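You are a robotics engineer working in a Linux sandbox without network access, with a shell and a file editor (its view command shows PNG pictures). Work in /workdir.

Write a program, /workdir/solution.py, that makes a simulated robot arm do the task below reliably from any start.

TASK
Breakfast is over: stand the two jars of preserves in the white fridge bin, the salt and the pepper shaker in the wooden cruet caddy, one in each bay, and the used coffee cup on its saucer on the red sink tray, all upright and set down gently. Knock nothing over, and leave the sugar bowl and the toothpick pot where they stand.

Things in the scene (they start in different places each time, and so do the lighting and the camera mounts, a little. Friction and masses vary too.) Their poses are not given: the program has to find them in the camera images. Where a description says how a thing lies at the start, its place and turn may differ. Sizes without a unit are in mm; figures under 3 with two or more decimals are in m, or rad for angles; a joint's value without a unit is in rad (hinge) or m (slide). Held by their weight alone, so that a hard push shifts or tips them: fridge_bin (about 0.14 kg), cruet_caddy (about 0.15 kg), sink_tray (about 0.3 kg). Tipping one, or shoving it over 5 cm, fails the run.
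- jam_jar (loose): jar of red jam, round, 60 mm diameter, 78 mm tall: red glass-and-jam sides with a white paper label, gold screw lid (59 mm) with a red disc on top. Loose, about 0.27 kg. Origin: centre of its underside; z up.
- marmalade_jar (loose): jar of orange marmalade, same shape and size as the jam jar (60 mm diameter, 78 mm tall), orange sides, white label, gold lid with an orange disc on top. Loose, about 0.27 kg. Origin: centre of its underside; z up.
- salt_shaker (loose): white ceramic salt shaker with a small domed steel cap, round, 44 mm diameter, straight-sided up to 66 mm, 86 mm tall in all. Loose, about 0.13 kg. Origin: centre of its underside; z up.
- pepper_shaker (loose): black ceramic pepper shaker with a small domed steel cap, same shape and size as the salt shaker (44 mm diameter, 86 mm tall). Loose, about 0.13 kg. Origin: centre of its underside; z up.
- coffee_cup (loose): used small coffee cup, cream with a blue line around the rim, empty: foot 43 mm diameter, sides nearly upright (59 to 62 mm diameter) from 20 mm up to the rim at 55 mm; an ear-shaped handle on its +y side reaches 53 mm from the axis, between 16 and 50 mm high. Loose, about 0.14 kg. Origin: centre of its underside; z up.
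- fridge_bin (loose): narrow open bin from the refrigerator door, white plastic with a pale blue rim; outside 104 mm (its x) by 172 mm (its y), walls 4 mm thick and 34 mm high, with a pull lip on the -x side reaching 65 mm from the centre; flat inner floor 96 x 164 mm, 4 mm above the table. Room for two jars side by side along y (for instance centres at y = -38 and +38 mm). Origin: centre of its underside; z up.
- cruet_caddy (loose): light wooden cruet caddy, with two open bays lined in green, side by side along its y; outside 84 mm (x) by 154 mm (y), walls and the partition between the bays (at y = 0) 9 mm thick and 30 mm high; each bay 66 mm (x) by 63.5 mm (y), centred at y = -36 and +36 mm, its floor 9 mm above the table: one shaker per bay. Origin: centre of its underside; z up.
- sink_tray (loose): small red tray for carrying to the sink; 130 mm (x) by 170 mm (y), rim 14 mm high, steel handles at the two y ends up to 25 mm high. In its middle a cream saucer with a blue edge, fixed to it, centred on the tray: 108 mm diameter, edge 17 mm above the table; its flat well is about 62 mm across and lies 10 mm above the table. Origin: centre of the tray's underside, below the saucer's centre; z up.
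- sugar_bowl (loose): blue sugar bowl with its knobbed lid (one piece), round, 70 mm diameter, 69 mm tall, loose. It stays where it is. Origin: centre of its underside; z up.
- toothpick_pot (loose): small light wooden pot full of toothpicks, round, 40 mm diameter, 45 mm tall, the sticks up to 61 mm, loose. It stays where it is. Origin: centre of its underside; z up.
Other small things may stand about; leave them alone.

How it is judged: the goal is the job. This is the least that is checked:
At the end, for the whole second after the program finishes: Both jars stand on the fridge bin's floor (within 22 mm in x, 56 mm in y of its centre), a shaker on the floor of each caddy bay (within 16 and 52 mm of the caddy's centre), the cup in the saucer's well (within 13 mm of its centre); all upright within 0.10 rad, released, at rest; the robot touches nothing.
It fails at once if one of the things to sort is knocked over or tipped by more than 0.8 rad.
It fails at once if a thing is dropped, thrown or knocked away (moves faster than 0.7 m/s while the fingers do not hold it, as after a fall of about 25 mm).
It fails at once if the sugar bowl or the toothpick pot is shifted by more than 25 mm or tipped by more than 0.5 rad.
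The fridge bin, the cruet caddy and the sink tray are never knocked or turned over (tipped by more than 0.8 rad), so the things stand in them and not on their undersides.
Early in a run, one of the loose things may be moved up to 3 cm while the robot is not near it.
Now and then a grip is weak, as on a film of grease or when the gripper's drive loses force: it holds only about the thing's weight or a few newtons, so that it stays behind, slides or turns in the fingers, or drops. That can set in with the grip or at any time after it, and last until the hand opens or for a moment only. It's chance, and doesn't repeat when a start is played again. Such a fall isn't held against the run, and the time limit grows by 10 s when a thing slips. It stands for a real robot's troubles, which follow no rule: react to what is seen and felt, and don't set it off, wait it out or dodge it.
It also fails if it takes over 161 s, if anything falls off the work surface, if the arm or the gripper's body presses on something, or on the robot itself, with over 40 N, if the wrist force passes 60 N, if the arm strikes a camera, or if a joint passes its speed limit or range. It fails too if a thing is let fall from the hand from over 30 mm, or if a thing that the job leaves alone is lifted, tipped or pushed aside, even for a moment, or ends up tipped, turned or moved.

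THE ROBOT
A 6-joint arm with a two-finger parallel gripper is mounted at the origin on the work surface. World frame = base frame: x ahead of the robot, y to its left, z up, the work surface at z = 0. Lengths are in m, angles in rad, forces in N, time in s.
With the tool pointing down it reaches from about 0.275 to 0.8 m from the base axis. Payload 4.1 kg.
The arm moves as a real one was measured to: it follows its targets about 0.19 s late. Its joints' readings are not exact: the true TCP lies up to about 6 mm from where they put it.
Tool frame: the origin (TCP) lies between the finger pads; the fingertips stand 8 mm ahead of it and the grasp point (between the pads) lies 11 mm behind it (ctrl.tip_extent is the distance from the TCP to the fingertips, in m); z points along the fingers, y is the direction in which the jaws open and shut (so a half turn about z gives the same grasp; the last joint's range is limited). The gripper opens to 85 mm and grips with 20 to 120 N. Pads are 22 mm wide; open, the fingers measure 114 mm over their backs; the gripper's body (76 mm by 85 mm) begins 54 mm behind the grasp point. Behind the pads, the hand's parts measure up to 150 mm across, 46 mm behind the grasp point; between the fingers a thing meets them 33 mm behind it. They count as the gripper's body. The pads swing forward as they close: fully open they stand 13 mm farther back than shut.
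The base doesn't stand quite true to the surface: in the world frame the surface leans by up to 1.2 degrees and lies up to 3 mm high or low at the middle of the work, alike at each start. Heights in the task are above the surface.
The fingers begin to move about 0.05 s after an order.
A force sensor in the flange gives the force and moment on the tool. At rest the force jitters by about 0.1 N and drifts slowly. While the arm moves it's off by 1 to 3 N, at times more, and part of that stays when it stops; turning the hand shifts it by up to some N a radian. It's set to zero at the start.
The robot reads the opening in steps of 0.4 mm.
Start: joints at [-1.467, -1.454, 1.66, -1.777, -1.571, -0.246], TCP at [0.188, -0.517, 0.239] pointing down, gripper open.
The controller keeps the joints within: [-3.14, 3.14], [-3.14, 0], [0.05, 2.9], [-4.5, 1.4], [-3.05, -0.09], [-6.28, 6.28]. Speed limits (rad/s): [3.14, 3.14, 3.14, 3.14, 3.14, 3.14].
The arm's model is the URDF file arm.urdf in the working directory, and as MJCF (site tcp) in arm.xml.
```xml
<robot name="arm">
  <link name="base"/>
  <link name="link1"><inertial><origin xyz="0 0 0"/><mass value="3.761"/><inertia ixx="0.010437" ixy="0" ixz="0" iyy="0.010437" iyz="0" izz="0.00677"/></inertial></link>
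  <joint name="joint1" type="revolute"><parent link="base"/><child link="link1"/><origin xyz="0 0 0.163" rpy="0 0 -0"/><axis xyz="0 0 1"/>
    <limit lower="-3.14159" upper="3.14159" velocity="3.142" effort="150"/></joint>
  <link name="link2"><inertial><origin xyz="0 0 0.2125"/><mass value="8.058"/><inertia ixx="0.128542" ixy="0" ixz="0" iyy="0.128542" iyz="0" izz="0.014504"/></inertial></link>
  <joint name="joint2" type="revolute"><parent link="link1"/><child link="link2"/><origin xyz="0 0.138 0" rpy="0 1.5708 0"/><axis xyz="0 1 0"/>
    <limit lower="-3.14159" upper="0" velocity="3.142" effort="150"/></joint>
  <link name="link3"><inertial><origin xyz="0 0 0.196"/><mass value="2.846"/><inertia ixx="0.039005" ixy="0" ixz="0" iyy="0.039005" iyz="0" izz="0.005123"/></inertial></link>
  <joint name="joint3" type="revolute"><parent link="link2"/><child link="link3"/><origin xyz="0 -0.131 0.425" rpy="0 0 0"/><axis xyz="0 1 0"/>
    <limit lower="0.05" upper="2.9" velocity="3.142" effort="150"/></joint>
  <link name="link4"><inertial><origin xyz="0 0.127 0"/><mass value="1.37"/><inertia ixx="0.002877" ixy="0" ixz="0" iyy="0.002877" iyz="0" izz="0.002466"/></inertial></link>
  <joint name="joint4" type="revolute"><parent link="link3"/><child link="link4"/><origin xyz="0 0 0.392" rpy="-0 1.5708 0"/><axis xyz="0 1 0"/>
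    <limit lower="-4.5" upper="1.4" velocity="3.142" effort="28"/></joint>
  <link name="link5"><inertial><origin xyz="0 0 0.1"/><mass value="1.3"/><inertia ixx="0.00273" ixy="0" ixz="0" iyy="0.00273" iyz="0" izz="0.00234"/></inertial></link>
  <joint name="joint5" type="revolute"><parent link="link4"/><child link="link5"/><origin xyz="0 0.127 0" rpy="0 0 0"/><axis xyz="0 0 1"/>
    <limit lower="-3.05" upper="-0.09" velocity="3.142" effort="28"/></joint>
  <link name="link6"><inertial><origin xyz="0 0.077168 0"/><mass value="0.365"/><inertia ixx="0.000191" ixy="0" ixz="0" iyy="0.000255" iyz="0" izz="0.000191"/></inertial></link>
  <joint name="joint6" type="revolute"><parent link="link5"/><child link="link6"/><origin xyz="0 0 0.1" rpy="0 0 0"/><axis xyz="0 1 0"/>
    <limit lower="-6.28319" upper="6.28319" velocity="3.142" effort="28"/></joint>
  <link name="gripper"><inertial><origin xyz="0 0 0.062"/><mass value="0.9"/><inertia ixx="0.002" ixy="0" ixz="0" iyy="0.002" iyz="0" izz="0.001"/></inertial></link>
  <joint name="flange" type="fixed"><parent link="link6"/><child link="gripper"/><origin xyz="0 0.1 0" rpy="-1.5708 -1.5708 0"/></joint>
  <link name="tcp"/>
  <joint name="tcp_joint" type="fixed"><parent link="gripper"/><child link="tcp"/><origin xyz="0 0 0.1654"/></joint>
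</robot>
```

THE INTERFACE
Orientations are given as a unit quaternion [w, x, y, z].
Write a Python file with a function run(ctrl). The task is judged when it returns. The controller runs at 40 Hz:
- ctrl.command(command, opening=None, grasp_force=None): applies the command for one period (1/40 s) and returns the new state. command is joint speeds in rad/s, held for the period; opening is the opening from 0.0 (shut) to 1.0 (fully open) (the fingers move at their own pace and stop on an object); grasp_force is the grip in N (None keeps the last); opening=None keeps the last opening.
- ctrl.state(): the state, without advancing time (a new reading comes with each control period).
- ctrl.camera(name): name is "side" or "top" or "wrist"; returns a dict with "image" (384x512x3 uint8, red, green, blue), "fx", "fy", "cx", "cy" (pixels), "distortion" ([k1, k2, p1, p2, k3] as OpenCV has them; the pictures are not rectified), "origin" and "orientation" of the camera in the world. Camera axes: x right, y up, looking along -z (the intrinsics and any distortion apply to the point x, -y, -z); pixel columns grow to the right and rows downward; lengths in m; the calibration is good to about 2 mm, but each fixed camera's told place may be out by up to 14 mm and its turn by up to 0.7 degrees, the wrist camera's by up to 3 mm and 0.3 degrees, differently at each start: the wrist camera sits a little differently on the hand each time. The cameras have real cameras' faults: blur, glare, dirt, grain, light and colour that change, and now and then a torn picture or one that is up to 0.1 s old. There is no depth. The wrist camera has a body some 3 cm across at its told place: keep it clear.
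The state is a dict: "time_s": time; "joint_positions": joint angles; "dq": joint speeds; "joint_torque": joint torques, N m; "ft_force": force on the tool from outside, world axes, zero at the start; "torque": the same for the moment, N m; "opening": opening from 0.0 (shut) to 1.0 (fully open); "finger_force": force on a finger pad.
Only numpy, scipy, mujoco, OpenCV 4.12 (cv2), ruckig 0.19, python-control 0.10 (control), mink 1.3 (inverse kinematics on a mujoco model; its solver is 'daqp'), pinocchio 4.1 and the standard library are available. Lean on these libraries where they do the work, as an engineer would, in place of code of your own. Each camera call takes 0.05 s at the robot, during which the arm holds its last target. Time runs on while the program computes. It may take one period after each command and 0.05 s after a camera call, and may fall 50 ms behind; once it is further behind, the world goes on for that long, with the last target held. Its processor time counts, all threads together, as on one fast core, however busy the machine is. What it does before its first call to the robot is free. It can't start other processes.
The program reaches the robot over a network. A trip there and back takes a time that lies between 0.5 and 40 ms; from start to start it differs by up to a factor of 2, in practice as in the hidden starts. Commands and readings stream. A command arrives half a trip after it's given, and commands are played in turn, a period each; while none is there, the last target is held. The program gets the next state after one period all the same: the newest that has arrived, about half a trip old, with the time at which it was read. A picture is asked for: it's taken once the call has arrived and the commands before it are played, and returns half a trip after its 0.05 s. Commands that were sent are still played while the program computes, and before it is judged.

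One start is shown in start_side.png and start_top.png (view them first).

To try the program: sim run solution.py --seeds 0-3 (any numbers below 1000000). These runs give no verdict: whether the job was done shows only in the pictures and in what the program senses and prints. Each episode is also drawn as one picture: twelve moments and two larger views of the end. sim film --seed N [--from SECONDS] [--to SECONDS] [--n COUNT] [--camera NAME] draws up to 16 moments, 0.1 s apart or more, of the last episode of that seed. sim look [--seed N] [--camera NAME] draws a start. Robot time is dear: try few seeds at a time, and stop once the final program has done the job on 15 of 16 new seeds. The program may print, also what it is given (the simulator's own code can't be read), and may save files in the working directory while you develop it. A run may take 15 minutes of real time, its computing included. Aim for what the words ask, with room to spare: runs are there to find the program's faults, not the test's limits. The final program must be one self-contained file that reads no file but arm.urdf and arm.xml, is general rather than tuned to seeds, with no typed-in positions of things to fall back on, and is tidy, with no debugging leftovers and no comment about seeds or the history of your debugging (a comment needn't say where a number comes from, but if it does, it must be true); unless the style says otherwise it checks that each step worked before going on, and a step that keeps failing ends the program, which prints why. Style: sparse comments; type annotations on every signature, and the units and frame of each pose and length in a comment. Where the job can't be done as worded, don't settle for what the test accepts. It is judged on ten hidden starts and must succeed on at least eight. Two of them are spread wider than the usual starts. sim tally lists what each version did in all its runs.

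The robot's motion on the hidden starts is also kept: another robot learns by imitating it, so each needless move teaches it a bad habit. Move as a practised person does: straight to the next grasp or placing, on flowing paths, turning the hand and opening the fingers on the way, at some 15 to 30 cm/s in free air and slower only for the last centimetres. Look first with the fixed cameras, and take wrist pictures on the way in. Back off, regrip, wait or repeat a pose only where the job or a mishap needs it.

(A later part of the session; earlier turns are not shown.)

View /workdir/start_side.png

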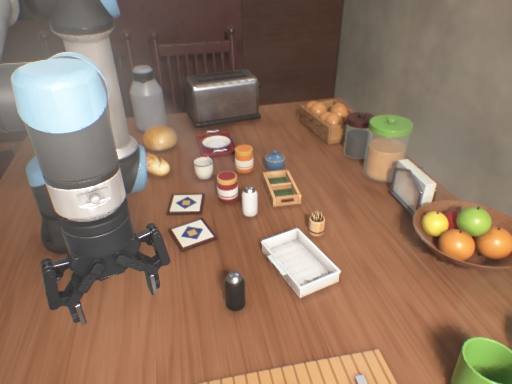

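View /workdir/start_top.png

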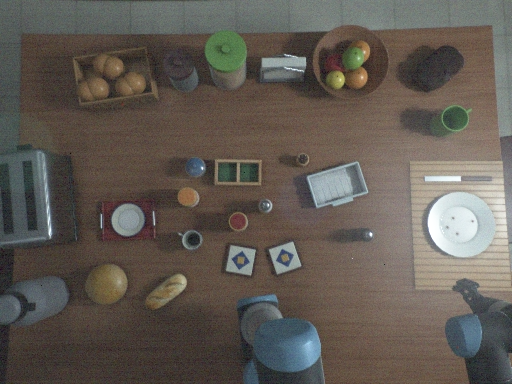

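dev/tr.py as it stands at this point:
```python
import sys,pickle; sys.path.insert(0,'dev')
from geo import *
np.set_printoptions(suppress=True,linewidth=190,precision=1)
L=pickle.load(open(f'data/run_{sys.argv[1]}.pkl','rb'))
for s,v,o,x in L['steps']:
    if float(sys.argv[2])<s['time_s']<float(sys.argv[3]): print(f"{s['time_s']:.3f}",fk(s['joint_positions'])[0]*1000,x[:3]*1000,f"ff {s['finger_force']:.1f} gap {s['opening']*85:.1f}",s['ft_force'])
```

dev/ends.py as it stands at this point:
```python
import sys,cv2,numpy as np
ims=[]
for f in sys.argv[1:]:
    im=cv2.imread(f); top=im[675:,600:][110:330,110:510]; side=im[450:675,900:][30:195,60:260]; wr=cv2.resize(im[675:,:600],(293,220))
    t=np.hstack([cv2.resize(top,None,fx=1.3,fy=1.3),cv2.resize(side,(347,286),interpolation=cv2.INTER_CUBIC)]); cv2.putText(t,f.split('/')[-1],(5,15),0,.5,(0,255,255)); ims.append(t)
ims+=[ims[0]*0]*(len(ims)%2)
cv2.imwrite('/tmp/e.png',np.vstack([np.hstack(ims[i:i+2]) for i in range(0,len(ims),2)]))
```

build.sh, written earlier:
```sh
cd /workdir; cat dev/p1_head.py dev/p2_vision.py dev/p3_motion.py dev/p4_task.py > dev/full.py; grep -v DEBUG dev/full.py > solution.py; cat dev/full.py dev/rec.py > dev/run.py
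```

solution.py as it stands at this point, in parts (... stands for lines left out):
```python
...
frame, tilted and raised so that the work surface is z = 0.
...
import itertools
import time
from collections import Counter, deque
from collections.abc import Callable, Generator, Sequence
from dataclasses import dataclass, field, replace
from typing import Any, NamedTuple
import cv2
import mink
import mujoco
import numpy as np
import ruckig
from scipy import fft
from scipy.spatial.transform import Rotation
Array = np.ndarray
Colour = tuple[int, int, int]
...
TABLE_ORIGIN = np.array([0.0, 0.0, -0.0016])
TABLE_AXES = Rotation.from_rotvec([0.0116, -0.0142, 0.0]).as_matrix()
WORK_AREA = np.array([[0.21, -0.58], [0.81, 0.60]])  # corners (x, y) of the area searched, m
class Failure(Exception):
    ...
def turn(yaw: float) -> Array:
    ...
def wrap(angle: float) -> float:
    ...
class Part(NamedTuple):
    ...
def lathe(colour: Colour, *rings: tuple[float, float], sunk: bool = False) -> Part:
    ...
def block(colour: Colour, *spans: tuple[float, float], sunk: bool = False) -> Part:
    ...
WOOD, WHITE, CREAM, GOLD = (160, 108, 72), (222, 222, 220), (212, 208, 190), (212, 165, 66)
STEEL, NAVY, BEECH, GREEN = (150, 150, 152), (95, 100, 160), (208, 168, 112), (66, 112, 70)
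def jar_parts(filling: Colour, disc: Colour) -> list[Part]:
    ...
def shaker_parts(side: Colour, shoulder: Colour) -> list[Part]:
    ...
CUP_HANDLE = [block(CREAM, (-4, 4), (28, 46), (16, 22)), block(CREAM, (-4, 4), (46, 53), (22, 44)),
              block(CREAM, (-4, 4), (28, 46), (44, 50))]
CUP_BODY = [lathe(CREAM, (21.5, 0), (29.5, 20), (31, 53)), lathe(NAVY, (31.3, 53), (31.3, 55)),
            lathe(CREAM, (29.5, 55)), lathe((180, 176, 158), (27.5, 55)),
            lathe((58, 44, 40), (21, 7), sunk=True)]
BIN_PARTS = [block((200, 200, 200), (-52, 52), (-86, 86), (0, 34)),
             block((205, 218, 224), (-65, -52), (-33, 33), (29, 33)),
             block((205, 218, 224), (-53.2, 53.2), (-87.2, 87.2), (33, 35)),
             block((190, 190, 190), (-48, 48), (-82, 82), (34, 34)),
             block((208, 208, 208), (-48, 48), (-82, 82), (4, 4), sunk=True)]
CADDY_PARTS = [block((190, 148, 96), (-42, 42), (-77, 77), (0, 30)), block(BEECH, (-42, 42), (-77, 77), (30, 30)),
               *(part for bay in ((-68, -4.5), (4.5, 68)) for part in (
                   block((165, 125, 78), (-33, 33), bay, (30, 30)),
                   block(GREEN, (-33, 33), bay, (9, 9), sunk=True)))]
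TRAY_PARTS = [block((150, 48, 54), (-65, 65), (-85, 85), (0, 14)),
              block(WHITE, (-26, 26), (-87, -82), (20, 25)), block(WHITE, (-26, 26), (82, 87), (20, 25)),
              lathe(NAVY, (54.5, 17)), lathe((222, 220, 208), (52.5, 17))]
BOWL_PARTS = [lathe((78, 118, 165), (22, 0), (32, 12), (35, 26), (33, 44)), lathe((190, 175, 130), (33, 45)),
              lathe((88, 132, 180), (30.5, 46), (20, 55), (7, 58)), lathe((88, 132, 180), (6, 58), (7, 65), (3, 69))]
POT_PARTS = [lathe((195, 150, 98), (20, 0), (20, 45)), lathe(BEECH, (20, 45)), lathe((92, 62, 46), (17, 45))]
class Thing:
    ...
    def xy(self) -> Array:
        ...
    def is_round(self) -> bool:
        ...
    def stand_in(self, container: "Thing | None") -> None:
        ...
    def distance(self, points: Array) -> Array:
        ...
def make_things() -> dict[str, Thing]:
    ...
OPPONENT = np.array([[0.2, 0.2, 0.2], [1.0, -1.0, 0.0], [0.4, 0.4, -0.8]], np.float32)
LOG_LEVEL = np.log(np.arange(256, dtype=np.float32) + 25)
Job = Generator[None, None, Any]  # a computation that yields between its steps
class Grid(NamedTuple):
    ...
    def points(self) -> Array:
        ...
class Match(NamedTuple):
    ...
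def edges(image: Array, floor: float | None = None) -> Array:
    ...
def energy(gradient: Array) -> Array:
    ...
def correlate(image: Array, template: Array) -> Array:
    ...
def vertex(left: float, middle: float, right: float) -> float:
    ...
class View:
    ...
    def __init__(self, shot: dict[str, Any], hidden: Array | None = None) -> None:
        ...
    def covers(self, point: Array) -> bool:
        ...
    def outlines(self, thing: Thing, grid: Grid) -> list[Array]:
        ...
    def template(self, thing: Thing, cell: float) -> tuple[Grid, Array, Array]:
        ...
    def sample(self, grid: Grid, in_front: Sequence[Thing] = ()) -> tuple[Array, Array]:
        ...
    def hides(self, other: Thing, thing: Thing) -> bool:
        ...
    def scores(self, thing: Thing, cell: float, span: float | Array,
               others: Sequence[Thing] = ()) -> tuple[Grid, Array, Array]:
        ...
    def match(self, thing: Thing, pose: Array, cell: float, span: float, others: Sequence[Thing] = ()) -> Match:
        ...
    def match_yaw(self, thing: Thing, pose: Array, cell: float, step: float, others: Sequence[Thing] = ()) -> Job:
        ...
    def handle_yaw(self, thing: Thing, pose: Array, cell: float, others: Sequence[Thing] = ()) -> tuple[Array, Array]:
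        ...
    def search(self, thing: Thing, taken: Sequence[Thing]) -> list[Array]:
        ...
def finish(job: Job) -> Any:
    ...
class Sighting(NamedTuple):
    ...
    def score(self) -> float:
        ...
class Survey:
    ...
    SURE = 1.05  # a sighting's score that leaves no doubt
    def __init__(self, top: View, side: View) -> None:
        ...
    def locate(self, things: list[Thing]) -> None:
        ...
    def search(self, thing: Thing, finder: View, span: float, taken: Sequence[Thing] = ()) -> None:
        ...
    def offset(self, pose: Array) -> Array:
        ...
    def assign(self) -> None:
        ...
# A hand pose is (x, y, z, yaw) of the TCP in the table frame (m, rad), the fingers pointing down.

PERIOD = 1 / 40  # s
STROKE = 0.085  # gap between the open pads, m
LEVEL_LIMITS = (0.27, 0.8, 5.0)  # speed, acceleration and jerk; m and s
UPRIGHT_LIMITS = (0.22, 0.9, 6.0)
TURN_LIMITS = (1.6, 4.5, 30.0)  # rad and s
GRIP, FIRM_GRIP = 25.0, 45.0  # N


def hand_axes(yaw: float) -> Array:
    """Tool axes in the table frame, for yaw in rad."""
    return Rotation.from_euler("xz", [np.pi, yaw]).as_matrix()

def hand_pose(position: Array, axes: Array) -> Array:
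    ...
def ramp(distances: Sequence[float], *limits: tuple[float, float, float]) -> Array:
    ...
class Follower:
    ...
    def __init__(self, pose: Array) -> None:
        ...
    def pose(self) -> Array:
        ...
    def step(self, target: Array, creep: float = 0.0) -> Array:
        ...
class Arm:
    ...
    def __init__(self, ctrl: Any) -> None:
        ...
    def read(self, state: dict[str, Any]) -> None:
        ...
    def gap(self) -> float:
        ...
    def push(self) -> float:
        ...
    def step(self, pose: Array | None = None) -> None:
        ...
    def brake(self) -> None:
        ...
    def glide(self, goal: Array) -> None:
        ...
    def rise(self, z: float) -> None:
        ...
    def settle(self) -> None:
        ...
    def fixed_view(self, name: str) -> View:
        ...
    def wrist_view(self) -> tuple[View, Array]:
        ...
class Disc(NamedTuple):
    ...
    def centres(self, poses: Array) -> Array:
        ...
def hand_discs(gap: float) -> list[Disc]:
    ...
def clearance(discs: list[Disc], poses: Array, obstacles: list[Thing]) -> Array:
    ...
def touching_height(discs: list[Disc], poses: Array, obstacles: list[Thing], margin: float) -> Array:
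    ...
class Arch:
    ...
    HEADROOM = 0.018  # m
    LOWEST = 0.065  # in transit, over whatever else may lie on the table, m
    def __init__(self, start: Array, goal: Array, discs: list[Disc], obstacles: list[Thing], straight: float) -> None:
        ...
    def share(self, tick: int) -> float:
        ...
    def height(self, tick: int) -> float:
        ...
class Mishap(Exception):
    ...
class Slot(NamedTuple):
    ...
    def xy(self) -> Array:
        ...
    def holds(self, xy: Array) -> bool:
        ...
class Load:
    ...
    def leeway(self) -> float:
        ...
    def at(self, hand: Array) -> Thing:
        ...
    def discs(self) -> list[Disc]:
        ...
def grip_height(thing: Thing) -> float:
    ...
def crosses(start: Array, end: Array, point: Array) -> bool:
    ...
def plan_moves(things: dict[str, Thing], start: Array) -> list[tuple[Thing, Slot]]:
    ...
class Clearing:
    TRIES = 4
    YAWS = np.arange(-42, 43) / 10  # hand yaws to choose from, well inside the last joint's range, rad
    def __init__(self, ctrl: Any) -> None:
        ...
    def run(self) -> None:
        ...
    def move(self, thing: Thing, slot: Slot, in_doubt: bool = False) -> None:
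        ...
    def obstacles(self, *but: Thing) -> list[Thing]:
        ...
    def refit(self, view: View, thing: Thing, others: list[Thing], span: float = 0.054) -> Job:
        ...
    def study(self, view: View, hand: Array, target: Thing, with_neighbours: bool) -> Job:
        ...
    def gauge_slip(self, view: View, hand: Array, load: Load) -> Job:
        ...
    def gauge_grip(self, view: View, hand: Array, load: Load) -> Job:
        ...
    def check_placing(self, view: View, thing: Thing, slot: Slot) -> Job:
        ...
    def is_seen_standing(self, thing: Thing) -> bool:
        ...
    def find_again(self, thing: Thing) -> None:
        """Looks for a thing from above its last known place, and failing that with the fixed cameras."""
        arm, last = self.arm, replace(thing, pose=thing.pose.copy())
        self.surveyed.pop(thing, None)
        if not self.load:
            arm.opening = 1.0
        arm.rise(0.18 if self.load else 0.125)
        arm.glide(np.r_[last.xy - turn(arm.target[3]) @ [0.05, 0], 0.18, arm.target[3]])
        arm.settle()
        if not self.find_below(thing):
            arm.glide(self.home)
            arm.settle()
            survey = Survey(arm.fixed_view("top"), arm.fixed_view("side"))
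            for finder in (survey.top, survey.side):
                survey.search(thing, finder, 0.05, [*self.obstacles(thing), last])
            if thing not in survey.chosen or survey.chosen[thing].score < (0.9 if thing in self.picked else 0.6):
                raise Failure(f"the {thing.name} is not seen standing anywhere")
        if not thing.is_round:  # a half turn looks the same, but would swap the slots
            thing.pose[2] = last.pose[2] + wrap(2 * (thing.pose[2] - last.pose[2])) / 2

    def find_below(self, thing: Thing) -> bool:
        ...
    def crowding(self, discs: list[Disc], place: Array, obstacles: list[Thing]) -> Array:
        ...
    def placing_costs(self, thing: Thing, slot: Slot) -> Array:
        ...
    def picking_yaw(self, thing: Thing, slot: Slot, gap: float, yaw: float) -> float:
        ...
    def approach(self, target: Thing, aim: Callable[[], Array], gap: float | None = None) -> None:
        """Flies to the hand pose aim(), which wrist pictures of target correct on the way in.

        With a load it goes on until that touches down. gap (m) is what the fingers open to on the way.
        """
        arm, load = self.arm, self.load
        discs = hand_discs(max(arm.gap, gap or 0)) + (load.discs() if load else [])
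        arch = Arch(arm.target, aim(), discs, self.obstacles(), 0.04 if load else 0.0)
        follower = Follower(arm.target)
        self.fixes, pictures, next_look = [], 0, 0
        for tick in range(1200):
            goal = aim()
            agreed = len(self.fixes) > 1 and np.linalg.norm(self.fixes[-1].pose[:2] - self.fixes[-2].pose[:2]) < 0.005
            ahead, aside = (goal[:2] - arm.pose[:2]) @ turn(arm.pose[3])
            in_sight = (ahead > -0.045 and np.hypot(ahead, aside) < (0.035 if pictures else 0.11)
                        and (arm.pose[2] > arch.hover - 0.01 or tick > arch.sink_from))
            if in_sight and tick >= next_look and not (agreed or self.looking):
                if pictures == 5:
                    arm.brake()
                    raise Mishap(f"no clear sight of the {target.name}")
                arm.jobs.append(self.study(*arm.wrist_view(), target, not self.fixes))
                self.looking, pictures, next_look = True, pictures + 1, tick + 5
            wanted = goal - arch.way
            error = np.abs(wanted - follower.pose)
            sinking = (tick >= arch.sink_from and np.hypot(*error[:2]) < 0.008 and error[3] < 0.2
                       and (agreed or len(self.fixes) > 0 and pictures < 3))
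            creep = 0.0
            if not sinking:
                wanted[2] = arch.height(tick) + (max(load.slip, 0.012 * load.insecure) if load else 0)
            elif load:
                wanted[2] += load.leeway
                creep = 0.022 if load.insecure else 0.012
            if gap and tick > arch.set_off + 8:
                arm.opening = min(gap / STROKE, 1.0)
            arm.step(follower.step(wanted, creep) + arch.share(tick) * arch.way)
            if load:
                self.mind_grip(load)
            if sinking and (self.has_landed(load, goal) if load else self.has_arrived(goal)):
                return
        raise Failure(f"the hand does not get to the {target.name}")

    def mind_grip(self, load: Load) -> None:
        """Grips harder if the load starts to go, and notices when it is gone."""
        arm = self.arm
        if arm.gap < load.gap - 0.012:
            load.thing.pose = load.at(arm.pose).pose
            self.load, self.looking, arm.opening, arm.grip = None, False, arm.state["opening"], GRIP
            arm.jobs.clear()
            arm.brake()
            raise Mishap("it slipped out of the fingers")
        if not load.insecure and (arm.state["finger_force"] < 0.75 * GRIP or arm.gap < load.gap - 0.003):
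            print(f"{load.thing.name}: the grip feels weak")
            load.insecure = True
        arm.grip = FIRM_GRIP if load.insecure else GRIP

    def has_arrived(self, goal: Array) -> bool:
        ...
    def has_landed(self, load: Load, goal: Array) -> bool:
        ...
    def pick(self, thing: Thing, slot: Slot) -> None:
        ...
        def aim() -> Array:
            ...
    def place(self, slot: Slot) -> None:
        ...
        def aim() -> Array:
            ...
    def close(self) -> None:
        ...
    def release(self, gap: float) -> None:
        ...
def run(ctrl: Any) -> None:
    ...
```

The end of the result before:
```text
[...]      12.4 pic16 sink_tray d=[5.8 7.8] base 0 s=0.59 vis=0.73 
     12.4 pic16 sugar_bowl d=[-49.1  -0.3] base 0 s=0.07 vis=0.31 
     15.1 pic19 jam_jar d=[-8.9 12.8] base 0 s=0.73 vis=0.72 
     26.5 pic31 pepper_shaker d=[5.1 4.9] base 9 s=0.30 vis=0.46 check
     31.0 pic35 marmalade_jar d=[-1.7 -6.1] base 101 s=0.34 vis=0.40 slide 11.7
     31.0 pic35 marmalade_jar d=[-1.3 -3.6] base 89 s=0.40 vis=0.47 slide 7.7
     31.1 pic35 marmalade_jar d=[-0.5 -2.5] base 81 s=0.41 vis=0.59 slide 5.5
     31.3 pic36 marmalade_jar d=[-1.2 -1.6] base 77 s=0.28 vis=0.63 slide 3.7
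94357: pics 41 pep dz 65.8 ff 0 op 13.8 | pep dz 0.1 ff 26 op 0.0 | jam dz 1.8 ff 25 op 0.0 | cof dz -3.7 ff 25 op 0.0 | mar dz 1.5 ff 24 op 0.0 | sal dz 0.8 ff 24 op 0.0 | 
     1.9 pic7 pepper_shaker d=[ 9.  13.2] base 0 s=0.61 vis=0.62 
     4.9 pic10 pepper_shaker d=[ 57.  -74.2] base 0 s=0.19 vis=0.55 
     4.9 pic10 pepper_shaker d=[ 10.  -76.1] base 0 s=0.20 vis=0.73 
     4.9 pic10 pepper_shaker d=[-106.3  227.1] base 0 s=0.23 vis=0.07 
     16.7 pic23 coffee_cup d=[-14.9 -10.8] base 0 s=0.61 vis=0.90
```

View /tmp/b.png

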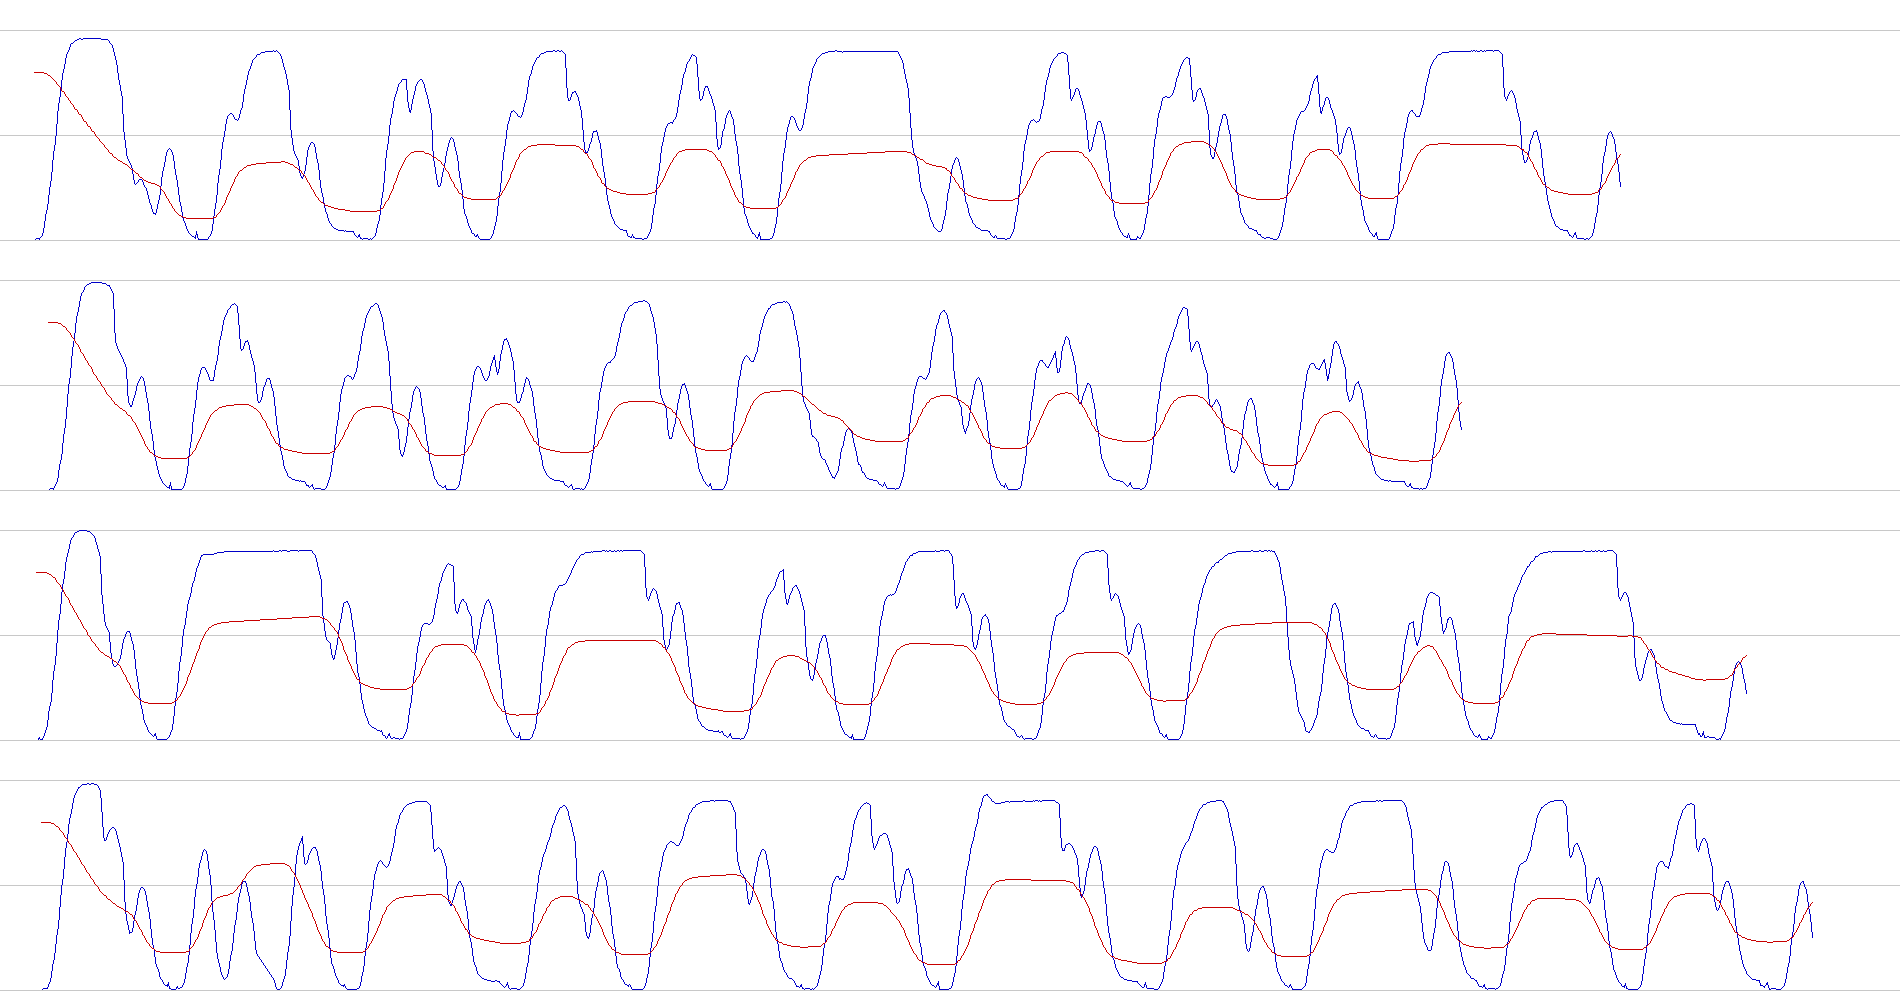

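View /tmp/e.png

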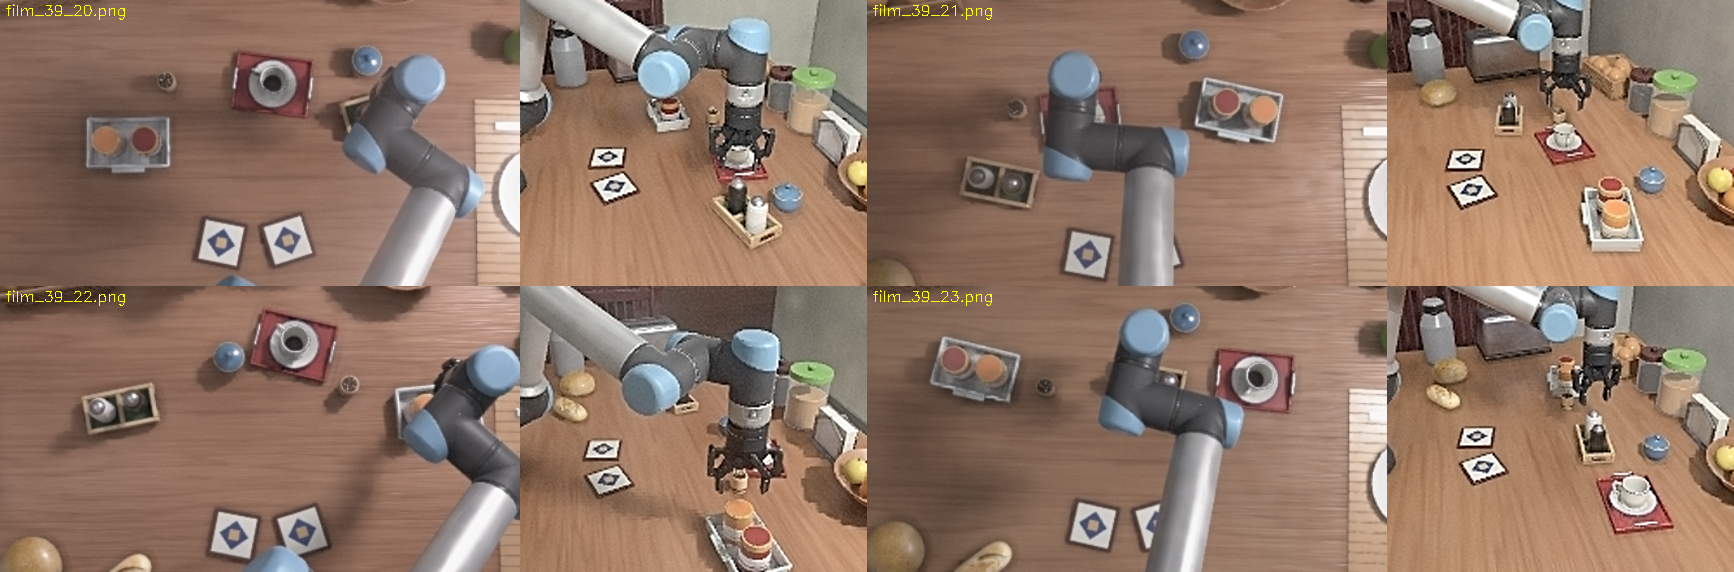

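```bash
cd /workdir; python dev/tr.py 57552 28.5 33 | awk 'NR%4==1 || NR<26'; python dev/show.py 78815 | awk '$1>15.5 && $1<19';python dev/show.py 84206 | awk '$1>14 && $1<17'; python dev/show.py 57552 20| awk '$1>23'
```

View /tmp/a.png

```text
28.558 [473.4 248.6  52.5] [474.1 249.1  44. ] ff 24.5 gap 58.8 [-5.6 -0.4 11.1]
28.583 [473.4 248.6  52.5] [474.1 249.1  44.1] ff 24.5 gap 58.8 [-5.9 -0.6 11.2]
28.608 [473.4 248.7  52.5] [474.  249.   44.4] ff 28.1 gap 58.4 [0.5 0.8 0.1]
28.633 [473.4 248.6  52.4] [473.8 248.8  45. ] ff 27.2 gap 58.4 [-1.5  0.7  3. ]
28.658 [473.4 248.6  52.4] [473.5 248.6  46. ] ff 27.1 gap 58.4 [-1.   0.9  2.6]
28.683 [473.4 248.6  52.4] [473.3 248.4  47.4] ff 26.9 gap 58.4 [0.6 1.3 0.4]
28.708 [473.3 248.5  52.5] [473.1 248.4  49.3] ff 27.2 gap 58.4 [ 0.1  0.6 -1.5]
28.733 [473.1 248.3  52.6] [473.1 248.3  51.9] ff 27.2 gap 58.4 [ 0.1  0.1 -2. ]
28.758 [473.  248.2  53.1] [473.1 248.3  55. ] ff 27.1 gap 58.4 [-0.4  0.3 -2.2]
28.783 [472.8 248.1  53.8] [473.1 248.3  58.6] ff 27.1 gap 58.0 [-0.1  0.3 -2.2]
28.808 [472.6 248.   54.8] [473.1 248.3  62.8] ff 27.7 gap 58.0 [-0.3 -0.  -3.6]
28.833 [472.5 247.9  56.1] [473.1 248.3  67.5] ff 27.4 gap 58.0 [-0.3  1.  -3.6]
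28.858 [472.4 247.8  57.9] [473.1 248.2  72.4] ff 27.4 gap 58.0 [ 0.4  0.2 -3.4]
28.883 [472.3 247.7  60.2] [473.2 248.   77.7] ff 27.3 gap 58.0 [ 0.2  0.2 -4.2]
28.908 [472.2 247.7  62.8] [473.2 247.5  83.1] ff 27.3 gap 58.0 [ 0.4  0.9 -3.5]
28.933 [472.1 247.6  65.9] [473.3 246.7  88.6] ff 27.3 gap 57.6 [ 0.5  1.  -3.5]
28.958 [472.1 247.5  69.4] [473.5 245.6  94.1] ff 27.2 gap 57.3 [-0.2  1.3 -3.5]
28.983 [472.  247.3  73.3] [473.7 243.9  99.5] ff 26.6 gap 56.5 [ 0.2  1.5 -2.7]
29.008 [472.2 247.   77.7] [474.  241.8 104.8] ff 26.4 gap 54.3 [-0.1  1.3 -1.7]
29.033 [472.2 246.5  82.1] [474.4 239.2 109.8] ff 47.8 gap 53.1 [-0.8  1.7 -4. ]
29.058 [472.2 245.8  86.7] [474.8 236.1 114.7] ff 48.0 gap 52.8 [-1.3  1.4 -4.7]
29.083 [472.3 244.9  91.4] [475.3 232.4 119.5] ff 47.7 gap 52.4 [-0.8  1.4 -4.5]
29.108 [472.4 243.6  96.3] [475.9 228.3 124. ] ff 47.6 gap 52.0 [-0.9  1.9 -3.9]
29.133 [472.7 242.1 101.2] [476.6 223.7 128.3] ff 47.5 gap 52.0 [-0.6  2.  -3.4]
29.158 [472.9 240.1 106.1] [477.3 218.6 132.2] ff 47.5 gap 51.6 [-1.1  1.3 -4.4]
29.258 [474.5 228.  124.7] [480.7 194.4 142.7] ff 47.4 gap 51.3 [ 0.   1.9 -3.2]
29.358 [477.1 209.2 139.1] [484.4 167.8 145.4] ff 47.3 gap 51.3 [-1.6  1.7 -2.4]
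29.458 [480.3 185.8 147.2] [488.1 141.1 145.5] ff 47.4 gap 51.3 [-0.5  0.6 -2.6]
29.558 [483.8 160.3 150.4] [491.9 114.3 145.5] ff 47.4 gap 51.3 [-0.3  2.5 -3.7]
29.658 [487.4 134.  151.5] [495.6  87.6 145.5] ff 47.4 gap 51.3 [-0.1  1.5 -4.4]
29.758 [491.2 107.4 151.7] [499.4  60.8 145.5] ff 47.4 gap 51.3 [-0.1  1.8 -4.2]
29.858 [494.9  80.8 151.5] [503.1  34.1 145.5] ff 47.4 gap 51.3 [-0.4  0.9 -3.8]
29.958 [498.6  54.2 151.3] [506.9   7.4 145.5] ff 47.4 gap 51.3 [-1.6  2.  -2.4]
30.058 [502.3  27.5 151.1] [510.6 -19.4 145.5] ff 47.4 gap 51.3 [-0.3  0.7 -1.9]
30.158 [506.1   0.8 150.8] [514.4 -46.1 145.5] ff 47.4 gap 51.3 [-1.4  0.8 -2.5]
30.258 [509.8 -25.9 150.6] [518.1 -72.9 145.5] ff 47.4 gap 51.3 [-0.2  0.2 -3.9]
30.358 [513.6 -52.6 150.4] [521.9 -99.6 145.5] ff 47.4 gap 51.3 [-1.3  0.6 -2.1]
30.458 [517.3 -79.3 150.1] [ 525.6 -126.3  145.5] ff 47.4 gap 51.3 [-0.3  1.  -2.9]
30.558 [ 521.1 -106.   149.9] [ 529.3 -153.1  145.5] ff 47.4 gap 51.3 [-0.7  0.6 -3.5]
30.658 [ 524.8 -132.7  149.6] [ 533.1 -179.8  145.5] ff 47.4 gap 51.3 [-0.7  0.7 -3.3]
30.758 [ 528.6 -159.5  149.4] [ 536.8 -206.6  145.5] ff 47.4 gap 51.3 [-1.1  0.4 -2.5]
30.858 [ 532.3 -186.2  149.2] [ 540.6 -233.3  145.5] ff 47.4 gap 51.3 [-1.4  0.4 -3.5]
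30.958 [ 536.  -212.9  148.9] [ 544.3 -260.   145.5] ff 47.4 gap 51.3 [-1.3  0.  -3. ]
31.108 [ 541.3 -251.7  148.5] [ 548.  -286.3  145.5] ff 47.4 gap 51.3 [ 0.2 -2.2 -2.8]
31.208 [ 544.  -271.9  148.3] [ 551.5 -308.1  146.6] ff 47.4 gap 51.3 [-1.   0.9 -3.7]
31.308 [ 547.1 -292.5  148.6] [ 554.8 -320.8  146.2] ff 47.4 gap 51.3 [ 0.2  0.7 -2.6]
31.458 [ 551.2 -315.1  148. ] [ 555.8 -327.1  138.7] ff 47.4 gap 51.3 [-0.2 -0.6 -2.6]
31.558 [ 552.8 -323.   144.5] [ 555.5 -329.   124.8] ff 47.4 gap 51.3 [ 0.3  0.3 -2.3]
31.658 [ 553.4 -327.5  135.4] [ 555.4 -330.2  110.2] ff 47.4 gap 51.3 [-1.   0.1 -3. ]
31.758 [ 553.6 -329.9  123. ] [ 555.4 -330.3  100.7] ff 47.4 gap 51.3 [-0.6 -0.3 -2.9]
31.858 [ 553.6 -330.8  111.7] [ 555.4 -330.3   97.3] ff 47.4 gap 51.3 [-1.2 -0.6 -3. ]
31.958 [ 553.7 -331.1  104.3] [ 555.4 -330.3   95.1] ff 47.4 gap 51.3 [-0.9  0.6 -3.9]
32.058 [ 553.8 -331.2  100.1] [ 555.4 -330.3   92.9] ff 47.4 gap 51.3 [-1.2  0.1 -3.2]
32.158 [ 553.8 -331.2   97.1] [ 555.4 -330.3   90.7] ff 47.4 gap 51.3 [-0.5  0.9 -3.5]
32.258 [ 553.9 -331.2   94.7] [ 555.4 -330.3   88.5] ff 47.4 gap 51.3 [-0.3 -0.1 -3.4]
32.358 [ 553.9 -331.2   92.4] [ 555.4 -330.3   86.3] ff 47.4 gap 51.3 [ 0.4 -0.2 -3.2]
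32.458 [ 553.9 -331.1   90.2] [ 555.4 -330.3   84.1] ff 47.4 gap 51.3 [-0.3 -0.3 -3.4]
32.558 [ 554.  -331.1   88. ] [ 555.4 -330.3   81.9] ff 47.4 gap 51.3 [-0.3  0.2 -2.1]
32.658 [ 554.2 -331.1   86.3] [ 555.4 -330.3   84. ] ff 49.2 gap 51.3 [-4.8  5.8 15.5]
32.758 [ 554.2 -331.2   85.7] [ 555.4 -330.3   84. ] ff 0.0 gap 57.3 [-1.1  0.9  1.4]
32.858 [ 554.1 -331.2   86. ] [ 555.4 -330.3   84. ] ff 0.0 gap 71.1 [-1.   0.7  1. ]
 17.4    pic22 jam_jar  [501.9 179.6] yaw 0.00 d=[ 0.1 -0.3] base 75 s=0.70 vis=0.39 slide 0.4
 17.5    pic22 fridge_b [512.1 270. ] yaw 0.02 d=[-0.1 -3.2] base 0 s=0.41 vis=0.12 
 17.5    pic22 pepper_s [382.2 242.4] yaw 0.00 d=[-2.6  2.2] base 0 s=0.58 vis=0.80 
 17.6    pic23 jam_jar  [509.5 217.1] yaw 0.00 d=[ 0.1 -0.2] base 69 s=0.70 vis=0.39 slide 0.3
 17.7    pic23 fridge_b [513.8 271.5] yaw 0.02 d=[ 1.9 -1.7] base 0 s=0.69 vis=0.39 
 17.8    pic24 jam_jar  [512.1 229.9] yaw 0.00 d=[ 0.2 -0.1] base 60 s=0.68 vis=0.39 slide 0.0
 17.9    pic24 fridge_b [514.1 271.3] yaw 0.02 d=[ 0.3 -0.2] base 0 s=0.68 vis=0.44 
 15.3    pic22 pepper_s [450.8 183.1] yaw 0.00 d=[4.1 1.3] base 81 s=0.35 vis=0.49 slide 0.4
 15.4    pic22 cruet_ca [452.8 259. ] yaw -0.20 d=[-2.4  1.5] base 0 s=0.36 vis=0.12 
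 15.5    pic22 sink_tra [589.8  83.3] yaw 0.12 d=[ -7.3 -10.7] base 0 s=0.67 vis=0.55 
 15.5    pic23 pepper_s [442.9 205.9] yaw 0.00 d=[-4.4 -3.1] base 73 s=0.30 vis=0.59 slide 2.7
 15.6    pic23 cruet_ca [453.2 257.8] yaw -0.21 d=[-1.5  0.7] base 0 s=0.59 vis=0.30 
 15.7    pic24 pepper_s [444.7 219.2] yaw 0.00 d=[-2.6 -0.2] base 60 s=0.26 vis=0.55 slide -1.4
 15.8    pic24 cruet_ca [453.3 257.9] yaw -0.20 d=[0.1 0.1] base 0 s=0.61 vis=0.33 
 24.6    pic28 pepper_s [563.7 240.8] yaw 0.27 d=[1.1 0.3] base 106 s=0.45 vis=0.49 slide -1.2
 24.7    pic28 cruet_ca [569.8 316.6] yaw 0.21 d=[1.3 0. ] base 0 s=0.38 vis=0.13 
 24.8    pic28 marmalad [473.7 248.3] yaw 0.00 d=[-0.6 -1.3] base 0 s=0.70 vis=1.00 
 24.8    pic29 pepper_s [572.7 256.5] yaw 0.28 d=[ 4.1 -2.1] base 106 s=0.34 vis=0.47 slide 1.2
 24.9    pic29 cruet_ca [569.2 316.6] yaw 0.20 d=[0.8 0.1] base 0 s=0.67 vis=0.34 
 24.9    pic29 marmalad [473.9 248.2] yaw 0.00 d=[ 0.1 -0.2] base 0 s=0.71 vis=1.00 
 25.0    pic30 pepper_s [577.9 278.7] yaw 0.30 d=[3.  0.6] base 106 s=0.33 vis=0.47 slide -2.9
 25.1    pic30 cruet_ca [569.5 316.5] yaw 0.20 d=[ 0.2 -0.1] base 0 s=0.67 vis=0.46 
 26.5 == pick marmalade_jar
 26.5    pic31 pepper_s [581.8 286.2] yaw 0.30 d=[5.1 4.9] base 9 s=0.30 vis=0.46 off slot [5.2 4.9]
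 27.1    pic32 marmalad [473.7 248.1] yaw 0.00 d=[-0.2 -0. ] base 0 s=0.68 vis=0.96 
 27.2    pic32 cruet_ca [568.4 316.5] yaw 0.22 d=[-1.1 -0. ] base 0 s=0.64 vis=0.41 
 27.6    pic33 marmalad [474.1 249.1] yaw 0.00 d=[0.4 0.9] base 0 s=0.68 vis=1.00 
 28.5 == place marmalade_jar
 28.5    pic34 marmalad [475.2 249.6] yaw 0.00 d=[1.1 0.4] base 0 s=0.64 vis=0.38 
 31.0    pic35 marmalad [ 537.7 -218.8] yaw 0.24 d=[-1.7 -6.1] base 101 s=0.34 vis=0.40 slide 11.7
 31.0    pic35 marmalad [ 538.1 -216.4] yaw 0.24 d=[-1.3 -3.6] base 89 s=0.40 vis=0.47 slide 7.7
 31.1    pic35 marmalad [ 538.9 -215.3] yaw 0.24 d=[-0.5 -2.5] base 81 s=0.41 vis=0.59 slide 5.5
 31.1    pic35 fridge_b [ 561.  -366.4] yaw 0.10 d=[1.9 2.8] base 0 s=0.57 vis=0.45 
 31.3    pic36 marmalad [ 549.7 -296.3] yaw 0.28 d=[-1.2 -1.6] base 77 s=0.28 vis=0.63 slide 3.7
 31.3    pic36 marmalad [ 549.4 -295.7] yaw 0.28 d=[-1.6 -0.9] base 73 s=0.31 vis=0.66 slide 2.3
 31.4    pic36 fridge_b [ 560.3 -368.3] yaw 0.10 d=[-0.6 -2. ] base 0 s=0.59 vis=0.59 
 32.9    pic37 marmalad [ 554.5 -328. ] yaw 0.30 d=[-1.8  1.3] base 4 s=0.39 vis=0.84 off slot [-1.8  1.5]
```

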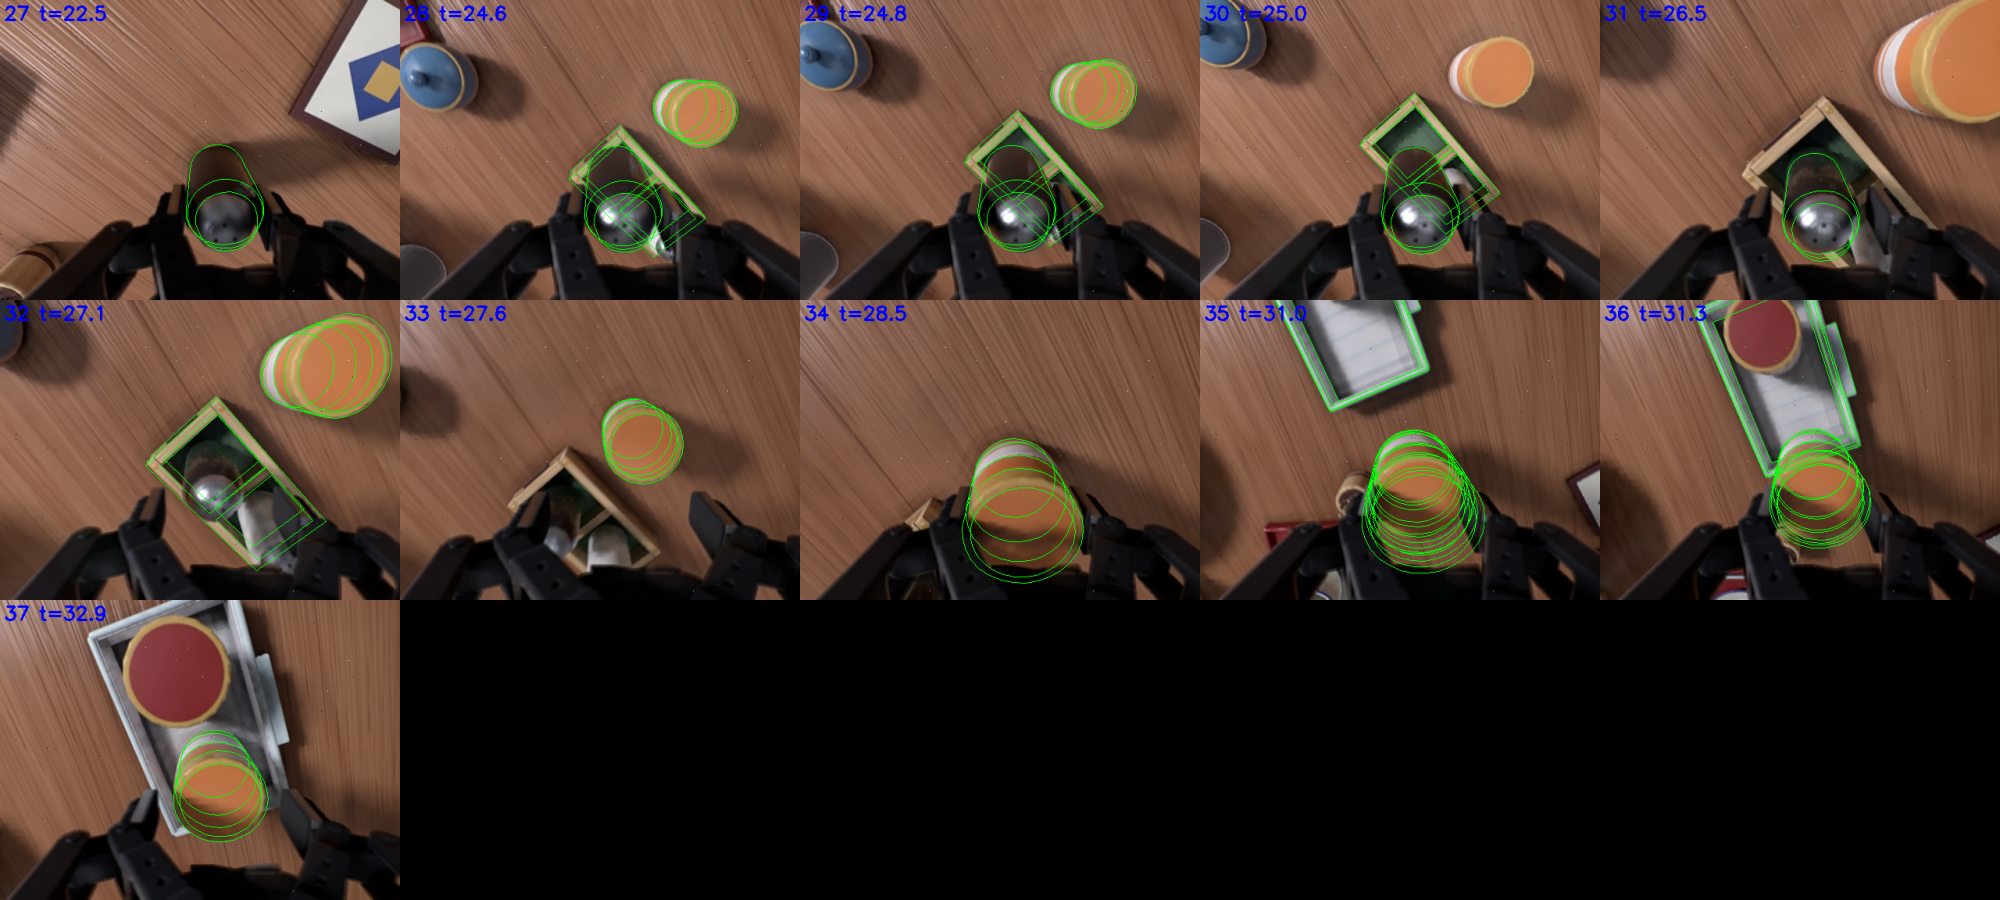

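```bash
cd /workdir; python - <<'E'
exec(open('dev/ed.py').read())
f='dev/p4_task.py'
sub(f,'''        if not load.insecure and (arm.state["finger_force"] < 0.75 * GRIP or arm.gap < load.gap - 0.003):
''','''        narrowed = arm.gap < load.gap - 0.0018
        if narrowed:  # the pads close in only once the load has slid to their tips
            load.slip = max(load.slip, 0.025)
        if not load.insecure and (narrowed or arm.state["finger_force"] < 0.75 * GRIP):
''',"(max(load.slip, 0.012 * load.insecure) if load else 0)","(load.slip + 0.012 * load.insecure if load else 0)",
'''            in_sight = (ahead > -0.045 and np.hypot(ahead, aside) < (0.035 if pictures else 0.11)
''','''            in_sight = (ahead > (-0.025 if load else -0.045)  # the hand and its load hide what lies behind
                        and np.hypot(ahead, aside) < (0.035 if pictures else 0.11)
''',"arm.rise(0.18 if self.load else 0.125)","arm.rise(0.18 if self.load else 0.11)")
sub('dev/p3_motion.py',"25.0, 45.0","25.0, 60.0")
E
sh dev/build.sh; python dev/fake.py 3 | tail -1; awk 'length>120' solution.py; grep -n -i "debug\|seed" solution.py; sim run solution.py --seeds 100-107 | tee /tmp/o.txt | grep -v drawn;  python dev/ends.py $(grep -o '/workdir/pics/film[^ ]*' /tmp/o.txt)
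```

View /tmp/e.png

```text
27.2 0.83 turn 0.1 [264, 39, 24, 101, 87, 33, 32, 191, 36, 24]
seed 100: ran (30.92 s, 0.47 s of it while the program computed)
  peaks (forces smoothed over 0.04 s; joint_speed as a share of its limit): {'wrist_N': 13.27, 'joint_speed': 0.25}
  printed:
    Everything is in its place.
seed 101: ran (36.93 s, 0.62 s of it while the program computed)
  peaks (forces smoothed over 0.04 s; joint_speed as a share of its limit): {'wrist_N': 18.22, 'joint_speed': 0.39}
  printed:
    marmalade_jar: the grip feels weak
    marmalade_jar: it slipped out of the fingers
    salt_shaker: the grip feels weak
    Everything is in its place.
seed 102: ran (29.36 s, 0.57 s of it while the program computed)
  peaks (forces smoothed over 0.04 s; joint_speed as a share of its limit): {'wrist_N': 12.97, 'joint_speed': 0.24}
  printed:
    Everything is in its place.
seed 103: ran (33.01 s, 0.42 s of it while the program computed)
  peaks (forces smoothed over 0.04 s; joint_speed as a share of its limit): {'wrist_N': 14.07, 'joint_speed': 0.4}
  printed:
    salt_shaker: the grip feels weak
    Everything is in its place.
seed 104: ran (30.19 s, 0.39 s of it while the program computed)
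  peaks (forces smoothed over 0.04 s; joint_speed as a share of its limit): {'wrist_N': 16.01, 'joint_speed': 0.48}
  printed:
    Everything is in its place.
seed 105: ran (31.77 s, 0.48 s of it while the program computed)
  peaks (forces smoothed over 0.04 s; joint_speed as a share of its limit): {'wrist_N': 17.16, 'joint_speed': 0.23}
  printed:
    Everything is in its place.
seed 106: ran (31.01 s, 0.16 s of it while the program computed)
  peaks (forces smoothed over 0.04 s; joint_speed as a share of its limit): {'wrist_N': 17.62, 'joint_speed': 0.23}
  printed:
    coffee_cup: the grip feels weak
    Everything is in its place.
seed 107: ran (32.23 s, 0.42 s of it while the program computed)
  peaks (forces smoothed over 0.04 s; joint_speed as a share of its limit): {'wrist_N': 15.55, 'joint_speed': 0.36}
  printed:
    Everything is in its place.
8 run
```

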